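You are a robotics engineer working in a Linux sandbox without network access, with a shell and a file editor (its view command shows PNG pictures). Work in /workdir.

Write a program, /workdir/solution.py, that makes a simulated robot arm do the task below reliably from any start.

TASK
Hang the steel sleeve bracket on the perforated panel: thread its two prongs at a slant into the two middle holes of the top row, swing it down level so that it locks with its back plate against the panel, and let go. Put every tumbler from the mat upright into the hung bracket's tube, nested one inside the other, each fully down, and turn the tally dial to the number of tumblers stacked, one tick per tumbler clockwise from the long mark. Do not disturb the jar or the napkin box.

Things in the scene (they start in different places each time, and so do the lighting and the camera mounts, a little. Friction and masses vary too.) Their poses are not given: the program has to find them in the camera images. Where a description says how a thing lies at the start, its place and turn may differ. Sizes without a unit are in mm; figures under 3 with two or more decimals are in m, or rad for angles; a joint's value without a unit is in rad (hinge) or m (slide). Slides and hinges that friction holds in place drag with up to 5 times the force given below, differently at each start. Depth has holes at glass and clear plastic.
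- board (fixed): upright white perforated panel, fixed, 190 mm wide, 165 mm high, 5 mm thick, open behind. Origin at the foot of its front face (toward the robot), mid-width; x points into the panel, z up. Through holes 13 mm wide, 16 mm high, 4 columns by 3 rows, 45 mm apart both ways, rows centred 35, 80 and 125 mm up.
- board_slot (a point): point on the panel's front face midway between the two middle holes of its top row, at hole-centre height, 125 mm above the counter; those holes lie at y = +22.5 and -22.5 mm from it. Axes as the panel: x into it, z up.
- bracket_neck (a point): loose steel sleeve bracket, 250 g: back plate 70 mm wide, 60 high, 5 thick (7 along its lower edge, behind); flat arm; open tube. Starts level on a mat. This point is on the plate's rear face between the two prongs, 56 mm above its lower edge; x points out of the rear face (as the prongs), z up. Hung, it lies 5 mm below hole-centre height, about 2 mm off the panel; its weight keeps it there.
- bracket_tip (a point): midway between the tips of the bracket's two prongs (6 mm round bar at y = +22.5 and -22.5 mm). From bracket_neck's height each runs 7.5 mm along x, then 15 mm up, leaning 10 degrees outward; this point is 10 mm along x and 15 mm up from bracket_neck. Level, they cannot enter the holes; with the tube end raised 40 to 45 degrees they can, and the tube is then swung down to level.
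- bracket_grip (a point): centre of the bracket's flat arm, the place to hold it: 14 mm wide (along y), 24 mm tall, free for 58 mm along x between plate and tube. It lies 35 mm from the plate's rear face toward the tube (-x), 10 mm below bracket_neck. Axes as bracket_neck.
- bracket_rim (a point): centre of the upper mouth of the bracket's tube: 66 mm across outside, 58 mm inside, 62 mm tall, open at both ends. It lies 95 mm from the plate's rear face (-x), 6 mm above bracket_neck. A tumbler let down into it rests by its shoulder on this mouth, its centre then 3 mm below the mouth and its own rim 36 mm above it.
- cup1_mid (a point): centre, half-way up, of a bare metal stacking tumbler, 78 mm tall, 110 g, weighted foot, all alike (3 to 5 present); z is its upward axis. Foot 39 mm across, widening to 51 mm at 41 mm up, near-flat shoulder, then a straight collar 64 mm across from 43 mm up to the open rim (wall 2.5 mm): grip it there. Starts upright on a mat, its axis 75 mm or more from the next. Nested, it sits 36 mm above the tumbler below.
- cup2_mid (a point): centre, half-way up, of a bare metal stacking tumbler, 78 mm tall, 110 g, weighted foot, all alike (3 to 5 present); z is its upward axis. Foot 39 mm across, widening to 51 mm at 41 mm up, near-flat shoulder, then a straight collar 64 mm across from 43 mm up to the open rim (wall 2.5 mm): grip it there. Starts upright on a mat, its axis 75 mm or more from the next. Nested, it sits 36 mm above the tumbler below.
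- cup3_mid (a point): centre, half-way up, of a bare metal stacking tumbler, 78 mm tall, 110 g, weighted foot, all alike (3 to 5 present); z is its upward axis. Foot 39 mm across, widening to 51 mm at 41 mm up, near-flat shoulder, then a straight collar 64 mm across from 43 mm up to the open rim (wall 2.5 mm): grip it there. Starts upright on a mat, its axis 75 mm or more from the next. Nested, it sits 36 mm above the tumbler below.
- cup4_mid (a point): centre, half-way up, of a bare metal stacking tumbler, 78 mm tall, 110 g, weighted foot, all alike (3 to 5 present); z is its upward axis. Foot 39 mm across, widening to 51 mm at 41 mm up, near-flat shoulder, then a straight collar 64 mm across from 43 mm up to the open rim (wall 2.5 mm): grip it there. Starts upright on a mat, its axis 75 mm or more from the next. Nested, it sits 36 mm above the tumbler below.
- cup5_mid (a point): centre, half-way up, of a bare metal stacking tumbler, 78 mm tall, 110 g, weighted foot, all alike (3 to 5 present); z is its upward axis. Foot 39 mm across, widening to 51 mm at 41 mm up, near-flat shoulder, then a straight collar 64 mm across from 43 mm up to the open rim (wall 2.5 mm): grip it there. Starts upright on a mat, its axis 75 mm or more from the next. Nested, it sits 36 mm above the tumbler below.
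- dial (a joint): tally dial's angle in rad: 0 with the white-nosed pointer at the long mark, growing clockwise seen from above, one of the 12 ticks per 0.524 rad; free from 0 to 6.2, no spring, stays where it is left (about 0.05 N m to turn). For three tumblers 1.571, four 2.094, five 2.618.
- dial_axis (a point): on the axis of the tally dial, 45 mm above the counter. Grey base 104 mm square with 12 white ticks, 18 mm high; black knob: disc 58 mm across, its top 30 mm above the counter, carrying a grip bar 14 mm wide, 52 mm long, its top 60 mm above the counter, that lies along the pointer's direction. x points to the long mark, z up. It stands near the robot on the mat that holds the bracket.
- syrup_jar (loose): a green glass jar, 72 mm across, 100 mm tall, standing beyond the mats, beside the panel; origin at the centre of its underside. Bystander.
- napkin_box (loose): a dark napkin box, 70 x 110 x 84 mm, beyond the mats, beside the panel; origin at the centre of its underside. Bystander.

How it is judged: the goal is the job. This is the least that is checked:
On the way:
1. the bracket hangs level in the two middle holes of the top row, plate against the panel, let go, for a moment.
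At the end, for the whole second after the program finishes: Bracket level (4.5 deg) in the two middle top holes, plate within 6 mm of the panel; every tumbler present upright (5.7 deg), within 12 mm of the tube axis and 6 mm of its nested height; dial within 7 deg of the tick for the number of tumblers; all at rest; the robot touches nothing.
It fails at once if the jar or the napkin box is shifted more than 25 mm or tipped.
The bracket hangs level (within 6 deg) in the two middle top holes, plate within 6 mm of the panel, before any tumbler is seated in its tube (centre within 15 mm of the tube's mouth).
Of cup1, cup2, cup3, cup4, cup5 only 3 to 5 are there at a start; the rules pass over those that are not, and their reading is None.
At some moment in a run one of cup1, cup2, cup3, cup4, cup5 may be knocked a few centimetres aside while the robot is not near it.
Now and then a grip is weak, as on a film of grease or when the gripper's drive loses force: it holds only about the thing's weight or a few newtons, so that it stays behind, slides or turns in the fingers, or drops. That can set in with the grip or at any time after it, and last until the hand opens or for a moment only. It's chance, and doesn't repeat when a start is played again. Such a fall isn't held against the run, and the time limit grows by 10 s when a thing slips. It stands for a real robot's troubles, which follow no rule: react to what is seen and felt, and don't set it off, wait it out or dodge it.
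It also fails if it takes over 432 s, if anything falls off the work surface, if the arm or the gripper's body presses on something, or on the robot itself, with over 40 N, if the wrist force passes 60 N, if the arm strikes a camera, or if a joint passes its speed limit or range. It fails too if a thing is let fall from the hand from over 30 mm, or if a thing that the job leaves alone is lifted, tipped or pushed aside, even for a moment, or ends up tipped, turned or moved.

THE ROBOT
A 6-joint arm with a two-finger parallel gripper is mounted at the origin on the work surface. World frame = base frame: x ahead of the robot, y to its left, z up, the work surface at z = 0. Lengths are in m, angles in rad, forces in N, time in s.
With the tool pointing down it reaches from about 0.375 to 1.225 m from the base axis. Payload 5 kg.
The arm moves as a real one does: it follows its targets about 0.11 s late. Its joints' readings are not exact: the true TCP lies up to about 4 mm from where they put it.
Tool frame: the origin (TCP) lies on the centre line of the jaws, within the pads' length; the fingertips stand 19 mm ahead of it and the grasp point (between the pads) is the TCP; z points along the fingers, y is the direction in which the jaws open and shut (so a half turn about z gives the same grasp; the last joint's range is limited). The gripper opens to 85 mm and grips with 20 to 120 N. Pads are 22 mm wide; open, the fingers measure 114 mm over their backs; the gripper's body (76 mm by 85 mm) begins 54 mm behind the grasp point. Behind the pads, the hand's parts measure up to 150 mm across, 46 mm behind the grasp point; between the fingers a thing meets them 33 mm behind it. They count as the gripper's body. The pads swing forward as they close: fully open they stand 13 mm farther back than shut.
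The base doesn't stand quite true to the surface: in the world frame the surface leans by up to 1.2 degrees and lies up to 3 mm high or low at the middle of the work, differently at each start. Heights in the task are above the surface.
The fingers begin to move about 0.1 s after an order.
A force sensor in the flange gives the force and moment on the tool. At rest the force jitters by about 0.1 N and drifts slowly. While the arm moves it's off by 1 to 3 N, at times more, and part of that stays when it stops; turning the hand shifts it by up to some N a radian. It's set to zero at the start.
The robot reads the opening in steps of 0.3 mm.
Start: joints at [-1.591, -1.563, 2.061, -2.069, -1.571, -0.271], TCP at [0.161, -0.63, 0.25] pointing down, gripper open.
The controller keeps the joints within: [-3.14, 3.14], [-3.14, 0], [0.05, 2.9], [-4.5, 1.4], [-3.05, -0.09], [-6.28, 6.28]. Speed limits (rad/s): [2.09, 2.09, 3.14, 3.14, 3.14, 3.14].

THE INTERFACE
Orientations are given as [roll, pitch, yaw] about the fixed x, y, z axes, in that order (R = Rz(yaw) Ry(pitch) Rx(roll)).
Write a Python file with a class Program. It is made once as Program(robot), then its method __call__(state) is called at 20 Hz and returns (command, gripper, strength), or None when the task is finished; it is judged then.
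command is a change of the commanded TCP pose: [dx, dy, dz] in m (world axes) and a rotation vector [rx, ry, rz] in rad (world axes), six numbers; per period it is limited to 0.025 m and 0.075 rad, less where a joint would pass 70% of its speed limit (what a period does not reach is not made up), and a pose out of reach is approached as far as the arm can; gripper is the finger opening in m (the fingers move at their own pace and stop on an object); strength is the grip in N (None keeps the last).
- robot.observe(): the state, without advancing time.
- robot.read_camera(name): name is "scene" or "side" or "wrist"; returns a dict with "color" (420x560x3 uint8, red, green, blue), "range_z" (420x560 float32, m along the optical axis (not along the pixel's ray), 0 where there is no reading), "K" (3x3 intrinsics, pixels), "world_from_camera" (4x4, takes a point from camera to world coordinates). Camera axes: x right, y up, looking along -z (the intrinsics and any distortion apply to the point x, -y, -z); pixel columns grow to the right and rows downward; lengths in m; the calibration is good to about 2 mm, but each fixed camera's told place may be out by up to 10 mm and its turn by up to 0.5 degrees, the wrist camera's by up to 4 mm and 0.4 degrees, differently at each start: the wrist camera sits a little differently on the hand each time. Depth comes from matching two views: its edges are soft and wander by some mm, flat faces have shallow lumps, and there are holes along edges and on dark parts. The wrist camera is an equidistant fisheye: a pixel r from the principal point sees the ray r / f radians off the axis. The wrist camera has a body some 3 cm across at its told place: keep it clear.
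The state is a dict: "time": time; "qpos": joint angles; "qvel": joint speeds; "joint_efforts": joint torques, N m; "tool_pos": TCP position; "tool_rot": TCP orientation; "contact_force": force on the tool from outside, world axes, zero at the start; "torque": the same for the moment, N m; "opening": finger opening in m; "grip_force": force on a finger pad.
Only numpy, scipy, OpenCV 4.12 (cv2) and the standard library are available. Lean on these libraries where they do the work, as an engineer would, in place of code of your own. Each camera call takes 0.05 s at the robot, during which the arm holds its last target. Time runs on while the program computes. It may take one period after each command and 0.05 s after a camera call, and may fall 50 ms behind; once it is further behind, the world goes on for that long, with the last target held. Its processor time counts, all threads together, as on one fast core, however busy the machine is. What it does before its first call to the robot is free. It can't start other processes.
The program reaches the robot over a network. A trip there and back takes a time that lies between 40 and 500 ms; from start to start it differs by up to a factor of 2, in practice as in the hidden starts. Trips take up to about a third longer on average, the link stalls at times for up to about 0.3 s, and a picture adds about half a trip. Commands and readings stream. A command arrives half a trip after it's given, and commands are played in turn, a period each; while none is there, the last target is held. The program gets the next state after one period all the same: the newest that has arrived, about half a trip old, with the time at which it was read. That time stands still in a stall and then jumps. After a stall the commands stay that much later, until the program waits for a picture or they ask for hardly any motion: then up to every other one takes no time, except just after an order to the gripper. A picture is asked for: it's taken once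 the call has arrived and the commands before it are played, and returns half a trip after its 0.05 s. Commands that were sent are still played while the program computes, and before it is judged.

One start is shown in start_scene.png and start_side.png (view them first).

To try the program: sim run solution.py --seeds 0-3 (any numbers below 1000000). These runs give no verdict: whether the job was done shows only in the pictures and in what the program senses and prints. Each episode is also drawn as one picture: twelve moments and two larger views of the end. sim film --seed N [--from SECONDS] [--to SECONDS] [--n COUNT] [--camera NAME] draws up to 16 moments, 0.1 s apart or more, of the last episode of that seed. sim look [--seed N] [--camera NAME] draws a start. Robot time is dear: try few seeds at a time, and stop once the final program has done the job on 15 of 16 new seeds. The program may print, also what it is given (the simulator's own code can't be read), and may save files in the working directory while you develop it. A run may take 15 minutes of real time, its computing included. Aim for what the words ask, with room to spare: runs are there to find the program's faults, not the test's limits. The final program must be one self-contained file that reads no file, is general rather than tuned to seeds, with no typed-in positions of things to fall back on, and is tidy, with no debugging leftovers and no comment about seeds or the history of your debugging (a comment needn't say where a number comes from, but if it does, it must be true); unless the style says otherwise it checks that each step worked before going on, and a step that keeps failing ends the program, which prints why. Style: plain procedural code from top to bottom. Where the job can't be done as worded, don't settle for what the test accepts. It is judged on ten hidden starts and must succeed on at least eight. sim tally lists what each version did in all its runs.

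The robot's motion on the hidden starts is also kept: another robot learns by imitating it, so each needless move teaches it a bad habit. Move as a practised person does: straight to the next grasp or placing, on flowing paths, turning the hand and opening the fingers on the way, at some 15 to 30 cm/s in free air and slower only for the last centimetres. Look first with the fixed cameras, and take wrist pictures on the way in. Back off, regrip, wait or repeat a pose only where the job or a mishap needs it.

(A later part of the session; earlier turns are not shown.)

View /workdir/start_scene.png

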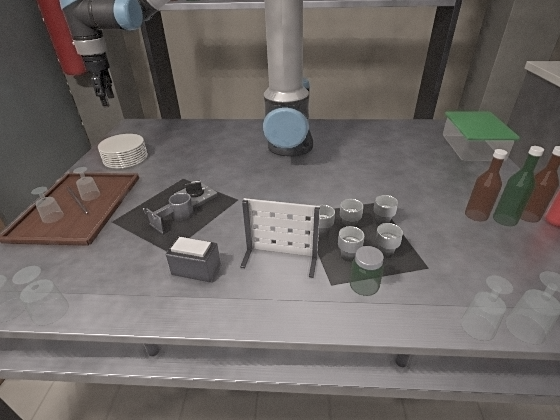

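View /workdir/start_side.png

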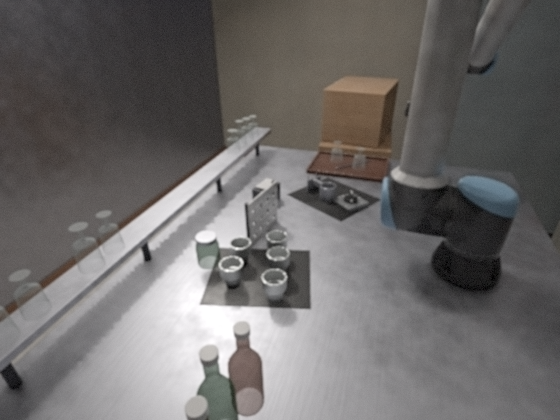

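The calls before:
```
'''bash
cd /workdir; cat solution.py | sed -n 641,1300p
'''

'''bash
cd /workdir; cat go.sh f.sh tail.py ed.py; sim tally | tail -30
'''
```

```text
    return cell.state["grip_force"] > 0.65 * cell.strength


def clearance(points, tops):
    """Least sideways gap between the points and the obstacles that reach up to them."""
    gaps = cdist(points[:, :2], tops[:, :2])
    return gaps[tops[:, 2] > points[:, 2:] - 0.008].min(initial=1.0)


def route(cell, start, goal, load=NO_LOAD):
    """Waypoints of the lowest arch that clears all obstacles; it ends above a goal that is too tight."""
    body, tops = np.vstack([hand_points(max(cell.opening, 0.064)), load]), obstacles(cell)
    whole = step_between(start, goal)
    shares = np.linspace(0, 1, 3 + int(max(norm(whole[:2]) / 0.02, norm(whole[3:]) / 0.2)))
    keep_out = min(BASE_KEEP_OUT, norm(start[:2, 3]), norm(goal[:2, 3]))
    poses, needed = [], []
    for share in shares:
        T = stepped(start, whole * share)
        T[:2, 3] *= max(1, keep_out / norm(T[:2, 3]))
        points = np.vstack([apply(T, body), arm_points(T)])
        close = tops[(norm(tops[:, :2] - T[:2, 3], axis=1) < 0.2) | (tops[:, 2] > 0.14)]
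        lack = close[:, 2] + MARGIN - points[:, 2:]
        poses.append(T)
        needed.append(lack[cdist(points[:, :2], close[:, :2]) < MARGIN].max(initial=0.0))
    arch = np.array(needed)
    for i in range(len(arch)):
        for j in range(i + 2, len(arch)):
            arch[i:j + 1] = np.maximum(arch[i:j + 1], np.linspace(needed[i], needed[j], j - i + 1))
    way = [(raised(T, lift), FAST) for T, lift in zip(poses, arch)]
    if clearance(np.vstack([apply(goal, body), arm_points(goal)]), tops) > 0.003:
        way.append((goal, NEAR))
    return way


def open_fingers(cell, opening):
    """Open the fingers and wait until they are off what they held, or well apart if it was nothing."""
    cell.opening = opening
    yield from hold(cell, 5 if cell.state["opening"] > 0.005 else 11)


def close_fingers(cell, strength):
    """Close the fingers and wait until the readings show that they have come to stand."""
    cell.opening, cell.strength = 0.0, strength
    history = [cell.state]
    while cell.state["time"] < history[0]["time"] + 3:
        yield from hold(cell, 1)
        history.append(cell.state)
        openings = [state["opening"] for state in history]
        earlier = [state["opening"] for state in history if state["time"] <= cell.state["time"] - 0.09]
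        if earlier and openings[-1] < max(openings) - 0.004 and abs(openings[-1] - earlier[-1]) < 0.0005:
            return


def grasp(cell, way, width, strength):
    """Follow `way` down to a thing and close on it, once more if the grip feels weak.

    If the thing is not held in the end, the hand reopens and backs out the way it came.
    """
    start, opening = cell.hand, cell.opening
    if (yield from glide(cell, way, pushed(cell, 15))):
        for _ in range(2):
            yield from close_fingers(cell, strength)
            found = holds(cell, width)
            if found and grips_firmly(cell):
                return True
            yield from open_fingers(cell, opening)
            yield from hold(cell, 5)
            if not found:
                break
    above = [(T, NEAR) for T, _ in way[::-1] if T[2, 3] > cell.hand[2, 3]]
    yield from glide(cell, above + [(start, NEAR)])
    return False


# ---------------------------------------------------------------- bracket

def neck_pose(cell, degrees, x, z):
    return cell.panel @ pose([x * MM, 0, z * MM], pitch=degrees * DEG)


def drop_panel_points(cell, view):
    x, y, _ = apply(inv(cell.panel), view.points).T
    view.points = view.points[(x < -0.004) | (x > 0.03) | (abs(y) > 0.1)]


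def see_panel(cell, view):
    """Refine the panel's pose, and with it the depth scale. False if the picture does not match."""
    face = fit_model(view, PANEL, cell.panel, 0.02, (0.01, 0.01, 0.2), (0.025, 0.008, 0.003), ()).pose
    x, y, z = apply(inv(face), view.points).T
    on_face = (abs(x) < 0.003) & (abs(y) < 0.13) & (abs(z) < 0.04)
    if on_face.sum() < 1000:
        return False
    centred = face @ pose([0, np.percentile(y[on_face], [0.5, 99.5]).mean(), 0])
    panel = fit_model(view, PANEL, centred, 0.01, 0.03, (0.003,), (8, 5, 2.5), stretch=0.02)
    if panel.edge_share < 0.6:
        return False
    cell.panel = panel.pose
    cell.depth_scale *= panel.scale
    eye = view.camera[:3, 3]
    view.points = eye + (view.points - eye) * panel.scale
    return True


def see_loose_bracket(cell, view):
    """Pose of the bracket on the counter, level or as it fell, or None."""
    points = apply(inv(view.counter), view.points)
    score, level = find_bracket(points)
    fit = fit_model(view, BRACKET, view.counter @ level, (0.01, 0.01, 0.002), (0.003, 0.003, 0.2))
    if score > 1.0 and fit.edge_share > 0.4:
        return fit.pose
    drop_panel_points(cell, view)
    points = apply(inv(view.counter), view.points)
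    groups = lumps(points, apply(inv(view.counter), obstacles(cell, without=cell.bracket)), 0.012)
    guesses = [level]
    if groups:
        group = min(groups, key=lambda group: norm(group[:, :2].mean(0) - cell.bracket[:2, 3]))[:, :2]
        axis = np.linalg.svd(group - group.mean(0), full_matrices=False)[2][0]
        ends = np.percentile((group - group.mean(0)) @ axis, [1, 99])
        centre = group.mean(0) + axis * ends.mean()
        guesses += [pose([*centre, 0.036], roll=roll, yaw=np.arctan2(axis[1], axis[0]) + yaw)
                    @ pose([0.06, 0, 0.022]) for yaw in (0, np.pi) for roll in np.arange(4) * np.pi / 2]
    fit = max((fit_model(view, BRACKET, view.counter @ guess, 0.02, 0.3, (0.025, 0.012, 0.006, 0.003))
               for guess in guesses), key=lambda fit: fit.support)
    matches = fit.edge_share > 0.4 or tilt(fit.pose, view.counter) > 45 * DEG
    return fit.pose if fit.support > 1500 and matches else None


def pick_bracket(cell):
    """Grasp the bracket where it stands; False if that failed."""
    cell.opening = BRACKET_OPENING
    yield from glide(cell, route(cell, cell.hand, backed(cell.bracket @ BRACKET_GRASP, 0.14)))
    bracket = see_loose_bracket(cell, (yield from look_past_hand(cell)))
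    if bracket is None:
        search_bracket(cell, (cell.bracket @ BRACKET_GRASP)[:3, 3])
        return False
    cell.bracket, hand = bracket, bracket @ BRACKET_GRASP
    if tilt(bracket, cell.counter) > 45 * DEG:
        raise Failure("the bracket fell over")
    room = clearance(apply(hand, hand_points(BRACKET_OPENING)), obstacles(cell, without=bracket))
    if room < 0.002 or not reachable(hand):
        raise Failure("the bracket stands where the hand cannot get at it")
    way = route(cell, cell.hand, backed(hand, 0.08)) + [(backed(hand, 0.015), NEAR), (hand, 1.5 * SLOW)]
    return (yield from grasp(cell, way, ARM_WIDTH, BRACKET_STRENGTH))


def search_bracket(cell, last_place):
    """Guess, with the fixed cameras, where a bracket that got away near `last_place` has landed."""
    cell.bracket = None
    points, groups, counter = search_counter(cell)
    score, bracket = find_bracket(points)
    if score < 1.0:
        centre = min((group[:, :2].mean(0) for group in groups), default=last_place[:2],
                     key=lambda centre: norm(centre - last_place[:2]))
        bracket = pose([*centre, NECK_HEIGHT], yaw=heading(cell.hand)) @ pose([-BRACKET_GRASP[0, 3], 0, 0])
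    cell.bracket = counter @ bracket


def see_held_bracket(view, held):
    x, y, z = apply(inv(view.hand), view.points).T
    beside_fingers = (x > 0.022) | (z > 0.022) | (abs(y) < 0.005) & (z > -0.025)
    view.points = view.points[beside_fingers & (z > -0.05) & (norm([x, y, z], axis=0) < 0.07)]
    return see_held(view, BRACKET, held, (0, 10, 20), (-10, 5, 20, 35, 50))


def put_back_bracket(cell, held, place, doubt):
    """Stand a badly held bracket on the counter again, feeling for it over the last `doubt` of height."""
    hand = place @ inv(held)
    load = np.vstack([apply(held, BRACKET_BOTTOM), apply(inv(BRACKET_GRASP), BRACKET_BOTTOM)])
    way = route(cell, cell.hand, raised(hand, 0.07), load) + [(raised(hand, doubt), 2 * SLOW)]
    if (yield from glide(cell, way, lambda: not holds(cell, ARM_WIDTH))):
        yield from catch_up(cell, MM)
        touched = pushed(cell, 6)
        yield from glide(cell, [(hand, CREEP)], lambda: touched() or not holds(cell, ARM_WIDTH))
    yield from open_fingers(cell, BRACKET_OPENING)
    yield from glide(cell, [(backed(cell.hand, 0.06), NEAR)])


def thread_bracket(cell, held):
    """Thread the prongs and swing the bracket level. False if it had to be backed out instead.

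    Resistance during the swing means that the bracket has slipped and already hangs.
    """
    way = [(neck_pose(cell, *stage) @ inv(held), speed * MM) for *stage, speed in THREADING]
    tilted, blocked, trail = way[0][0], pushed(cell, 14), [cell.hand]

    def hooked(hand):
        return tilt(hand, tilted) > 2 * DEG and (inv(cell.panel) @ hand @ held)[0, 3] > -0.008

    def stop():
        trail.append(cell.hand)
        return blocked() or not holds(cell, ARM_WIDTH) or not (grips_firmly(cell) or hooked(cell.hand))

    if (yield from glide(cell, way, stop)) or not holds(cell, ARM_WIDTH):
        return True
    if hooked(pose(cell.state["tool_pos"], *cell.state["tool_rot"])):
        return True
    way_out = [(T, max(0.02, norm(T[:3, 3] - after[:3, 3]) / PERIOD)) for T, after in zip(trail, trail[1:])]
    yield from glide(cell, way_out[::-1])
    return False


def bring_bracket_to_panel(cell, stand):
    """Carry the grasped bracket to the panel and hook it in.

    False if it got away or was put back at `stand` instead; `cell.bracket` then says where it is.
    """
    held, cell.bracket = inv(BRACKET_GRASP), None
    lifted = raised(cell.hand, 0.035)
    way = route(cell, lifted, neck_pose(cell, 0, -60, 25) @ inv(held), apply(held, BRACKET_BOTTOM))
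    yield from glide(cell, [(lifted, NEAR)] + way, lambda: not holds(cell, ARM_WIDTH))
    seen = held
    for _ in range(3):
        if not holds(cell, ARM_WIDTH):
            break
        view = yield from look(cell)
        if not see_panel(cell, view):
            continue
        drop_panel_points(cell, view)
        seen = see_held_bracket(view, held)
        if seen is None:
            break
        held, slip = seen, seen @ BRACKET_GRASP
        if not grips_firmly(cell) or tilt(slip, np.eye(4)) > 8 * DEG or norm(slip[:3, 3]) > 0.015:
            break
        if (yield from thread_bracket(cell, held)):
            return True
    if holds(cell, ARM_WIDTH):
        yield from put_back_bracket(cell, held, stand, 0.045 if seen is None else 0.012)
        cell.bracket = stand
    else:
        last_place = cell.state["tool_pos"]
        yield from open_fingers(cell, BRACKET_OPENING)
        search_bracket(cell, last_place)
    return False


def release_bracket(cell):
    """Let go, draw back, and check that the bracket hangs level against the panel. False if it fell."""
    hung = cell.panel @ HUNG
    yield from open_fingers(cell, CUP_OPENING)
    yield from glide(cell, [(backed(cell.hand, 0.04), NEAR), (backed(hung @ BRACKET_GRASP, 0.11), FAST)])
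    view = yield from look(cell)
    drop_panel_points(cell, view)
    fit = fit_model(view, BRACKET, hung, 0.005, 0.05)
    if fit.support < 1500:
        return False
    cell.bracket, off = fit.pose, inv(hung) @ fit.pose
    if (abs(off[:3, 3]) > [0.004, 0.006, 0.004]).any() or tilt(fit.pose, hung) > 4 * DEG:
        raise Failure("the bracket is on the panel but does not hang level against it")
    return True


def hang_bracket(cell):
    stand = None
    for _ in range(TRIES):
        if not (yield from pick_bracket(cell)):
            continue
        stand = cell.bracket if stand is None else stand
        if (yield from bring_bracket_to_panel(cell, stand)):
            if (yield from release_bracket(cell)):
                return
            search_bracket(cell, cell.hand[:3, 3])
    raise Failure("the bracket could not be hung")


# ---------------------------------------------------------------- tumblers

def is_cup(view, cup):
    """Whether a tumbler at this pose accounts for most of what is seen in and just round it."""
    points = apply(inv(cup), view.points)
    points = points[(norm(points[:, :2], axis=1) < 0.036) & (abs(points[:, 2] + 0.033) < 0.045)]
    on_surface = cup_surface(points, apply(inv(cup), view.camera[:3, 3])) < 0.0025
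    return len(points) > 600 and on_surface.mean() > 0.85


def see_cups(cell, view):
    """Bring the list of tumblers on the counter up to date; return the upright ones in view."""
    loose = away_from(view.points, [(cell.bracket @ MOUTH)[:3, 3]], 0.04)
    fits = [fit_model(view, CUP, view.counter @ rough, (0.01, 0.01, 0.001), 1e-3, (0.005, 0.003), ())
            for rough in find_rims(apply(inv(view.counter), loose))]
    seen = [fit.pose for fit in fits if is_cup(view, fit.pose)]

    def may_be_there(cup):
        pixels, depth = project(view, apply(cup, CUP_TOP - [0, 0, 0.015]))
        bare = in_frame(view, pixels) & (sample(view.nearest, pixels) > depth + 0.03)
        return bare.mean() < 0.4 and all(norm(cup[:2, 3] - other[:2, 3]) > 0.05 for other in seen)

    cell.cups = seen + [cup for cup in cell.cups if may_be_there(cup)]
    low = apply(inv(view.counter), cell.fixtures)[:, 2] < 0.09
    cell.fixtures = np.vstack([cell.fixtures[~low],
                               away_from(cell.fixtures[low], [cup[:3, 3] for cup in seen], 0.055)])
    return seen


def search_cups(cell):
    """Look with the fixed cameras for tumblers that are not on the list, however they lie."""
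    _, groups, counter = search_counter(cell)
    cell.cups += [counter @ pose([*group[:, :2].mean(0), CUP_HEIGHT]) for group in groups]


def see_stray_cup(cell, view, target):
    """Pose of a tumbler near `target` that lies on its side or stands in another, or None."""
    to_counter = inv(view.counter)
    groups = lumps(apply(to_counter, view.points), apply(to_counter, obstacles(cell, without=target)), 0.012)
    groups = [group for group in groups if norm(group[:, :2].mean(0) - (to_counter @ target)[:2, 3]) < 0.12]
    guesses = [target]
    if groups:
        group = max(groups, key=len)
        centre = group[:, :2].mean(0)
        guesses += [view.counter @ pose([*centre, CUP_HEIGHT + NEST_STEP])]
        guesses += [view.counter @ pose([*centre, 0.031], pitch=74 * DEG, yaw=yaw) @ pose([0, 0, 0.033])
                    for yaw in np.arange(0, 360, 45) * DEG]
    fits = [fit_model(view, CUP, guess, 0.015, (0.4, 0.15, 1e-5), (0.015, 0.006), ()) for guess in guesses]
    fit = fit_model(view, CUP, max(fits, key=lambda fit: fit.support).pose, 0.005, (0.1, 0.1, 1e-5))
    return fit.pose if fit.support > 1500 and is_cup(view, fit.pose) else None


def hand_yaw(cell):
    """The hand's heading, counting the whole turns of the last joint."""
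    joints = cell.state["qpos"][0] - cell.state["qpos"][5]
    return joints + wrap(heading(cell.hand) - joints)


def best_hand(cell, hands, tops):
    """Merit and pose of the best of some hand poses: within reach, with room, turning least."""
< truncated lines 326-346 >
...   for slant in slants:
        hands = [cup @ pose([0, 0, -CUP_GRIP_DEPTH], pitch=slant * DEG, yaw=side) @ pose(roll=np.pi, yaw=yaw)
                 for side in sides for yaw in ((0, np.pi) if slant else (0,))]
        plans.append(best_hand(cell, hands, tops))
        if plans[-1][0] > 0.003:
            break
    return max(plans, key=lambda plan: plan[0])


def choose_cup(cell, cups):
    """The tumbler to take next, and the grasp for it.

    Near ones with room round them go first, as do those that put the arm over the stack's place.
    """
    full_stack = apply(raised(cell.panel @ HUNG @ MOUTH, 5 * NEST_STEP), CUP_TOP)
    options = []
    for cup in cups:
        merit, hand = plan_cup_grasp(cell, cup, obstacles(cell, without=cup))
        over_stack = clearance(arm_points(hand), full_stack) < MARGIN
        options.append((merit + 0.005 * over_stack - 0.04 * norm(cup[:2, 3] - cell.hand[:2, 3]), cup, hand))
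    return max(options, key=lambda option: option[0])[1:]


def pick_cup(cell, cups):
    """Grasp one of these tumblers. Returns its pose in the hand, or None."""
    cell.opening = CUP_OPENING
    target, hand = choose_cup(cell, cups)
    yield from glide(cell, route(cell, cell.hand, backed(hand, 0.10)))
    view = yield from look_past_hand(cell)
    upright = sorted(see_cups(cell, view), key=lambda cup: norm(cup[:3, 3] - target[:3, 3]))
    if upright and norm(upright[0][:3, 3] - target[:3, 3]) < 0.045:
        cup = upright[0]
    else:
        cup = see_stray_cup(cell, view, target)
        cell.cups = [other for other in cell.cups if other is not target]
        if cup is not None:
            cell.cups.append(cup)
        elif upright and norm(upright[0][:3, 3] - target[:3, 3]) < 0.1:
            cup = upright[0]
        else:
            there = view.points[norm(view.points[:, :2] - target[:2, 3], axis=1) < 0.06]
            there = away_from(there[there[:, 2] > target[2, 3] - 0.04], obstacles(cell), 0.015)
            cell.fixtures = np.vstack([cell.fixtures, highest(there, 0.012, 10)])
            return None
    beside = away_from(view.points[::3], apply(cup, [[0, 0, 0], [0, 0, -0.03], [0, 0, -0.06]]), 0.038)
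    tops = np.vstack([obstacles(cell, without=cup), highest(beside, 0.005, 2)])
    merit, hand = plan_cup_grasp(cell, cup, tops)
    if merit < -0.5:
        raise Failure("a tumbler lies out of reach")
    way = route(cell, cell.hand, backed(hand, 0.055)) + [(backed(hand, 0.015), NEAR), (hand, 1.5 * SLOW)]
    if not (yield from grasp(cell, way, CUP_WIDTH, CUP_STRENGTH)):
        return None
    cell.cups = [other for other in cell.cups if other is not cup]
    return inv(hand) @ cup


def next_seat(cell):
    """Pose of a tumbler nested on the stack."""
    mouth = cell.bracket @ MOUTH
    top = apply(inv(mouth), cell.stack[-1][:3, 3]) if cell.stack else np.zeros(3)
    return mouth @ pose(top + [*np.clip(-top[:2], -MM, MM), NEST_STEP])


def seating_hand(cell, held, seat, height):
    """The hand pose that holds the tumbler this high over its seat, turned no more than needed."""
    cup = (inv(seat) @ cell.hand @ held)[:3, :3]
    now = heading(Rotation.align_vectors([[0, 0, 1]], [cup[:, 2]])[0].as_matrix() @ cup)
    hands = [seat @ pose(yaw=now + turn) @ inv(held) for turn in np.arange(-180, 180, 15) * DEG]
    tops = away_from(obstacles(cell), [seat[:3, 3]], 0.045)
    return pose(seat[:3, 2] * height) @ best_hand(cell, hands, tops)[1]


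def see_held_cup(view, held):
    x, y, z = apply(inv(view.hand), view.points).T
    view.points = view.points[(z > -0.04) & (z < 0.055) & (abs(x) < 0.06) & (abs(y) < 0.029)]
    return see_held(view, CUP, held, (0, 12, 24), (-25, 0, 25))


def check_stack(cell, view):
    """See whether one more tumbler sits in the stack. One that sits askew is listed for regrasping."""
    seat = next_seat(cell)
    points = apply(inv(seat), view.points)
    above_stack = points[(norm(points[:, :2], axis=1) < 0.045) & (points[:, 2] > -0.026), 2]
    if len(above_stack) < 300:
        return False
    fit = fit_model(view, CUP, seat, 0.005, (0.03, 0.03, 1e-5))
    off, proud = inv(seat) @ fit.pose, np.percentile(above_stack, 98)
    if fit.support > 2000 and max(abs(off[2, 3]), proud) < 0.005 and tilt(fit.pose, seat) < 4 * DEG:
        cell.stack.append(fit.pose)
        return True
    guess = seat @ pose([0, 0, proud - 0.005])
    cell.cups.append(fit_model(view, CUP, guess, 0.015, (0.3, 0.3, 1e-5), (0.015, 0.008, 0.003)).pose)
    return False


def seat_cup(cell, held, seat):
    """From above its seat, let the held tumbler down onto it, let go and draw back."""
    for _ in range(3):
        view = yield from look(cell)
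        if not holds(cell, CUP_WIDTH):
            yield from open_fingers(cell, CUP_OPENING)
            return
        seen = see_held_cup(view, held)
        if seen is None:
            continue
        held, hand = seen, seating_hand(cell, seen, seat, 0.001)
        way = [(pose(seat[:3, 2] * height) @ hand, speed)
               for height, speed in ((0.055, NEAR), (0.019, 0.1), (0.0, SLOW))]
        blocked, firm = pushed(cell, 12), grips_firmly(cell)
        seated = yield from glide(cell, way, lambda: blocked() or not holds(cell, CUP_WIDTH)
                                  or grips_firmly(cell) != firm)
        if seated:
            yield from catch_up(cell, 0.006)
        # Fingers that have lost the tumbler may now be shut inside it, and must not open there.
        if seated and holds(cell, CUP_WIDTH):
            yield from open_fingers(cell, CUP_OPENING)
            yield from glide(cell, [(backed(cell.hand, 0.065), NEAR)])
            return
        yield from glide(cell, [(raised(hand, HOVER), NEAR)])
    raise Failure("a tumbler does not go down onto its seat")


def find_hidden_cup(cell, places):
    """Look with the wrist camera, place by place, for a tumbler that got away."""
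    listed = len(cell.cups)
    for place in places:
        target = cell.counter @ pose([*place[:2], CUP_HEIGHT])
        _, hand = plan_cup_grasp(cell, target, obstacles(cell))
        yield from glide(cell, route(cell, cell.hand, backed(hand, 0.15)))
        view = yield from look_past_hand(cell)
        see_cups(cell, view)
        stray = see_stray_cup(cell, view, target) if len(cell.cups) <= listed else None
        if stray is not None:
            cell.cups.append(stray)
        if len(cell.cups) > listed:
            return


def place_cup(cell, held, aside=None):
    """Nest the grasped tumbler in the stack, or stand it at the pose `aside`. True if it is nested.

    Otherwise it is found again, wherever it is, and put back on the list.
    """
    seat = next_seat(cell) if aside is None else aside
    listed, lifted, last_held = len(cell.cups), backed(cell.hand, 0.035), cell.hand[:3, 3]
    hover = seating_hand(cell, held, seat, HOVER)

    def lost_on_the_way():
        nonlocal last_held
        if holds(cell, CUP_WIDTH):
            last_held = cell.state["tool_pos"]
        return not holds(cell, CUP_WIDTH) and norm(last_held[:2] - hover[:2, 3]) > 0.07

    way = [(lifted, NEAR)] + route(cell, lifted, hover, apply(held, CUP_BOTTOM))
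    arrived = yield from glide(cell, way, lost_on_the_way)
    if arrived:
        yield from seat_cup(cell, held, seat)
    else:
        yield from open_fingers(cell, CUP_OPENING)
    view = yield from look_past_hand(cell)
    if arrived and aside is None and check_stack(cell, view):
        return True
    see_cups(cell, view)
    if len(cell.cups) <= listed:
        search_cups(cell)
    if len(cell.cups) <= listed:
        # The panel and the stack hide some of the counter from the fixed cameras.
        beside_tube = apply(cell.panel, [[-0.09, -0.12, 0], [-0.09, 0.12, 0]])
        yield from find_hidden_cup(cell, [last_held, *beside_tube])
    return False


def free_spot(cell):
    """The pose for a tumbler on the counter, nearest to the hand, that is in nothing's way."""
    spots = np.mgrid[0.3:0.66:0.02, -0.44:0.45:0.02, CUP_HEIGHT:1].reshape(3, -1).T
    spots = apply(cell.counter, spots[norm(spots[:, :2], axis=1) > BASE_KEEP_OUT])
    roomy = [apply(cell.panel, PANEL_TOP), apply(cell.panel @ HUNG, BRACKET_TOP),
             apply(cell.bracket, BRACKET_TOP), apply(cell.dial, DIAL_TOP)]
    spots = away_from(away_from(spots, obstacles(cell), 0.065), np.vstack(roomy), 0.1)
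    if not len(spots):
        raise Failure("there is no room to stand a tumbler aside")
    spot = cell.counter.copy()
    spot[:3, 3] = spots[norm(spots - cell.hand[:3, 3], axis=1).argmin()]
    return spot


def clear_hanging_space(cell):
    """Stand aside any tumbler that the bracket would come down on."""
    for _ in range(TRIES):
        bracket = apply(cell.panel @ HUNG, BRACKET_TOP)[:, :2]
        in_the_way = [cup for cup in cell.cups if norm(bracket - cup[:2, 3], axis=1).min() < 0.045]
        if not in_the_way:
            return
        held = yield from pick_cup(cell, in_the_way)
        if held is not None:
            yield from place_cup(cell, held, aside=free_spot(cell))
    raise Failure("a tumbler stays in the bracket's way")


def stack_cups(cell):
    mishaps = 0
    while cell.cups:
        held = yield from pick_cup(cell, cell.cups)
        if held is None or not (yield from place_cup(cell, held)):
            mishaps += 1
            if mishaps > 2 * TRIES:
                raise Failure("tumblers keep failing to reach the stack")
        if not cell.cups:
            search_cups(cell)


# ---------------------------------------------------------------- dial

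def see_dial(cell, view):
    """Pose of the dial, with x toward the long mark, from its ring of ticks."""
    ground = cv2.morphologyEx(view.gray, cv2.MORPH_OPEN, np.ones((15, 15), np.uint8))
    marks = cv2.GaussianBlur(np.clip((view.gray - ground) / (view.gray + 10), 0, 0.4), (0, 0), 1.0)
    ticks = np.array([[r * np.cos(k * TICK), r * np.sin(k * TICK), 0.0185]
                      for k in range(12) for r in (0.0435, 0.046, 0.0485)])

    def whiteness(centres, yaw):
        world = apply(view.counter, np.atleast_2d(centres)[:, None] + apply(pose(yaw=yaw), ticks))
        return sample(marks, project(view, world)[0]).mean(1)

    rough = apply(inv(view.counter), cell.dial[:3, 3]) * [1, 1, 0]
    centres = rough + np.mgrid[-30:31:2, -30:31:2, 0:1].reshape(3, -1).T * MM
    yaws = np.arange(0, 30, 2) * DEG
    scores = np.array([whiteness(centres, yaw) for yaw in yaws])
    i, j = np.unravel_index(scores.argmax(), scores.shape)
    start = np.r_[centres[j, :2] / MM, yaws[i] / DEG]
    best = minimize(lambda x: -whiteness([x[0] * MM, x[1] * MM, 0], x[2] * DEG)[0], start,
                    method="Nelder-Mead",
                    options={"initial_simplex": start + np.eye(4, 3), "xatol": 0.05, "fatol": 1e-3})
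    if -best.fun < 0.12:
        raise Failure("the dial's ticks are not in view")
    centre, yaws = [best.x[0] * MM, best.x[1] * MM, 0], best.x[2] * DEG + TICK * np.arange(12)
    strip = np.array([[[r, side, 18.5] for r in range(37, 51)] for side in (-1.3, 1.3, -5, 5)]) * MM
    frames = [view.counter @ pose(centre, yaw=yaw) for yaw in yaws]
    gray = np.array([sample(view.gray, project(view, apply(frame, strip))[0]) for frame in frames])
    lengths = np.clip(1 - gray[:, 2:].max(1) / (gray[:, :2].min(1) + 1), 0, 0.15).mean(1)
    if lengths.max() < 1.15 * np.sort(lengths)[-2]:
        raise Failure("the dial's long mark does not stand out")
    return frames[lengths.argmax()]


def read_dial(cell, view):
    """The dial's angle, from the white stripe on the pointer's half of the grip bar."""
    angles = np.arange(0, 360, 0.5) * DEG
    lines = np.arange(3, 25, 1.5) + 1j * np.arange(-2, 2.1, 0.4)[:, None]

    def gray(side):
        spots = np.exp(-1j * angles)[:, None, None] * (lines + 1j * side) * MM
        world = apply(cell.dial, np.stack([spots.real, spots.imag, np.full(spots.shape, 0.0605)], -1))
        return sample(view.gray, project(view, world)[0])

    scores = (np.minimum(gray(-1.3), gray(1.3)) - np.maximum(gray(-3), gray(3))).mean(2).max(1)
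    angle = angles[scores.argmax()]
    if scores.max() < max(10, 1.5 * scores[abs(wrap(angles - angle)) > TICK].max()):
        raise Failure("the dial's pointer does not stand out")
    return angle - 2 * np.pi if angle > 6.24 else angle


def plan_knob_grasp(cell, angle, target):
    """Which way round to grasp the bar, so that the whole turn has room and little is turned first."""
    body, now = hand_points(DIAL_OPENING), hand_yaw(cell)
    tops = away_from(obstacles(cell), [cell.dial[:3, 3]], 0.06)
    options = []
    for half_turn in (0, np.pi):
        sweep = [cell.dial @ pose(yaw=half_turn - a) @ DIAL_GRASP for a in np.linspace(angle, target, 13)]
        turn = wrap(heading(sweep[0]) - now)
        room = min(clearance(apply(hand, body), tops) for hand in sweep)
        overwound = max(abs(now + turn), abs(now + turn + angle - target)) > 5.2
        options.append((min(room, 0.015) - 0.002 * abs(turn) - overwound, sweep[0]))
    return max(options, key=lambda option: option[0])[1]


def turn_knob(cell, angle):
    """Turn the grasped knob clockwise; the hand's target gives way to where the knob pulls it."""
    periods, jammed = int(abs(angle) / (TURN_RATE * PERIOD)) + 1, pushed(cell, 35, periods=200)
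    for turn in np.convolve(np.full(periods, -angle / periods), EASING):
        give = np.clip(0.4 * (cell.state["tool_pos"] - cell.hand[:3, 3]), -0.3 * MM, 0.3 * MM)
        yield from send(cell, np.r_[give, cell.dial[:3, 2] * turn])
        if jammed():
            return


def set_dial(cell, count):
    target = count * TICK
    yaw = np.clip(hand_yaw(cell), -1.5, 1.5)
    over_dial = cell.dial @ pose(yaw=yaw - heading(cell.dial)) @ DIAL_GRASP @ pose([-0.04, 0, -0.08])
    yield from glide(cell, route(cell, cell.hand, over_dial))
    view = yield from look(cell)
    cell.dial = see_dial(cell, view)
    for _ in range(TRIES):
        angle = read_dial(cell, view)
        if abs(angle - target) < 3.5 * DEG:
            return
        cell.opening = DIAL_OPENING
        hand = plan_knob_grasp(cell, angle, target)
        way = route(cell, cell.hand, backed(hand, 0.05)) + [(backed(hand, 0.012), NEAR), (hand, 1.5 * SLOW)]
        if (yield from grasp(cell, way, BAR_WIDTH, DIAL_STRENGTH)):
            yield from turn_knob(cell, target - angle)
            yield from open_fingers(cell, CUP_OPENING)
            yield from glide(cell, [(backed(cell.hand, 0.07), NEAR)])
        view = yield from look(cell)
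    raise Failure("the dial does not stay at its tick")


# ---------------------------------------------------------------- the job

def job(robot, state):
    cell = SimpleNamespace(robot=robot, state=state, hand=pose(state["tool_pos"], *state["tool_rot"]),
                           opening=0.085, strength=CUP_STRENGTH, depth_scale=1.0, stack=[])
    survey(cell)
    calibrate_wrist(cell)
```

```text
#!/bin/bash
cat solution.py $2 tail.py > dev.py
sim run dev.py --seeds $1 | tee log | awk '/^seed/{s=$2; sub(":","",s)} /FILE/{system("mv "$2" d/r"s".pkl")}'; cat log >> alllog; grep -v FILE log
grep -vE "fit .* (PADS|PANEL|CUP|BRACKET) |  closed 0.0(6|1)[0-9]* [2-9][0-9]|pick_cup|place_cup|search_cups cups \[\]|printed|drawn" | cut -c1-220

# ======== development harness
import pickle as _pk, os as _os, traceback as _tb
np.set_printoptions(suppress=True,linewidth=200,precision=2)
_L={'shots':[],'states':[],'fits':[],'ev':[]};_now=[0.];_cell=[None]
def _show(T):return np.r_[T[:3,3]*1e3,Rotation.from_matrix(T[:3,:3]).as_euler('xyz',degrees=True)].round(1)
def _p(*a):print('%6.1f'%_now[0],*a);_L['ev'].append((_now[0],str(a)))
_fm=fit_model
def fit_model(view,model,guess,*a,**k):
    f=_fm(view,model,guess,*a,**k);n=[x for x in('PADS','PANEL','BRACKET','CUP') if globals()[x] is model][0]
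    _L['fits'].append((len(_L['shots'])-1,n,view.camera,f.pose,f.support))
    if not(len(a)>3 and a[3]==()):_p(' fit',len(_L['shots'])-1,n,_show(inv(guess)@f.pose),f.support,round(f.edge_share,2),round(f.scale,4))
    return f
_gl=glide
def glide(cell,way,stop=None):
    _cell[0]=cell;i=len(_L['states']);r=yield from _gl(cell,way,stop)
    if stop:
        F=np.array([s[0]['contact_force'] for s in _L['states'][i:]]);m=norm(F-F[0],axis=1).max()
        if m>13 or not r:_p(' guarded',r,'maxF',round(m,1))
    return r
def _wrapg(n):
    f=globals()[n]
    def g(*a,**k):
        if n!='close_fingers':_p(n)
        r=yield from f(*a,**k)
        if n=='close_fingers':_p(' closed',round(a[0].state['opening'],4),round(a[0].state['grip_force'],1))
        return r
    globals()[n]=g
for _n in('find_hidden_cup','pick_bracket','thread_bracket','pick_cup','place_cup','set_dial','close_fingers','put_back_bracket','right_cup','right_bracket','stand_up'):
    if _n in globals():_wrapg(_n)
def _wrapf(n):
    f=globals()[n]
    def g(*a,**k):
        r=f(*a,**k);_p(n,'cups',[_show(c) for c in a[0].cups] if n=='search_cups' else _show(a[0].bracket) if n=='search_bracket' else None if r is None else _show(r));return r
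    globals()[n]=g
for _n in('search_cups','search_bracket','see_stray_cup'):_wrapf(_n)
_rd=read_dial
def read_dial(c,v):
    a=_rd(c,v);_p(' dial',round(a/DEG,1),_show(c.dial));return a
_fn='d/run_%d.pkl'%_os.getpid();_f=open(_fn,'wb');_done={k:0 for k in _L}
def _flush():
    _pk.dump({k:v[_done[k]:] for k,v in _L.items()},_f);_f.flush()
    for k in _L:_done[k]=len(_L[k])
class _R:
    def __init__(s,r):s.r=r
    def observe(s):return s.r.observe()
    def read_camera(s,n):
        x=s.r.read_camera(n);_L['shots'].append((n,_now[0],x));_flush();return x
_P=Program
class Program:
    def __init__(s,r):s.r=r;s.p=_P(_R(r));print('FILE',_fn)
    def __call__(s,st):
        _now[0]=st['time']
        try:o=s.p(st)
        except Exception:print(_tb.format_exc());o=None
        _L['states'].append((st,o,None if _cell[0] is None else _cell[0].hand))
        if len(_L['states'])%2==0:_flush()
        if o is None:
            S=[(x['time'],x['grip_force'],x['opening'],c) for x,c,_ in _L['states'] if c is not None]
            run=0;out=[]
            for i,(t,g,w,c) in enumerate(S):
                run=run+1 if c[1]==0 and i>0 and S[i-1][1]>0 and 0<g<0.65*c[2] else 0
                if run==4:out.append(round(t,1))
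            print('weak at',out)
            for n in('scene','side'):s.p.robot.read_camera(n)
        return o
s=open('solution.py').read()
def sub(a,b,new):
    global s
    i=s.index(a);j=s.index(b,i);s=s[:i]+new+s[j:]
def rep(a,b):
    global s
    assert a in s,a
    s=s.replace(a,b)
def save():open('solution.py','w').write(s)
versions 1-2: 16 runs
version 3, ex.py: 3 runs, on seeds 0-2; peak wrist force 3 N, highest fall 0 mm, largest shift of a thing to be left alone 0 mm
version 4, dev.py: 2 runs, on seeds 0-1; peak wrist force 10 N, highest fall 0 mm, largest shift of a thing to be left alone 0 mm
version 5, dev.py: 4 runs, on seeds 0-3; peak wrist force 37 N, highest fall 67 mm, largest shift of a thing to be left alone 0 mm
version 6, dev.py: 6 runs, on seeds 3-8; peak wrist force 36 N, highest fall 0 mm, largest shift of a thing to be left alone 0 mm
version 7, dev.py: 2 runs, on seeds 9-10; peak wrist force 17 N, highest fall 88 mm, largest shift of a thing to be left alone 0 mm
version 8, dev.py: 3 runs, on seeds 11-13; peak wrist force 61 N, highest fall 0 mm, largest shift of a thing to be left alone 0 mm
version 9, dev.py: 4 runs, on seeds 11-14; peak wrist force 62 N, highest fall 37 mm, largest shift of a thing to be left alone 0 mm
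version 10, dev.py: 2 runs, on seeds 12-13; peak wrist force 61 N, highest fall 3 mm, largest shift of a thing to be left alone 0 mm
version 11, dev.py: 2 runs, on seeds 14-15; peak wrist force 62 N, highest fall 0 mm, largest shift of a thing to be left alone 0 mm
version 12, dev.py: 8 runs, on seeds 16-23; peak wrist force 70 N, highest fall 0 mm, largest shift of a thing to be left alone 1 mm
version 13, dev.py: 2 runs, on seeds 20,22; peak wrist force 21 N, highest fall 0 mm, largest shift of a thing to be left alone 0 mm
version 14, dev.py: 1 runs, on seeds 24; peak wrist force 9 N, highest fall 0 mm, largest shift of a thing to be left alone 0 mm
The program as it stands hasn't run.
```

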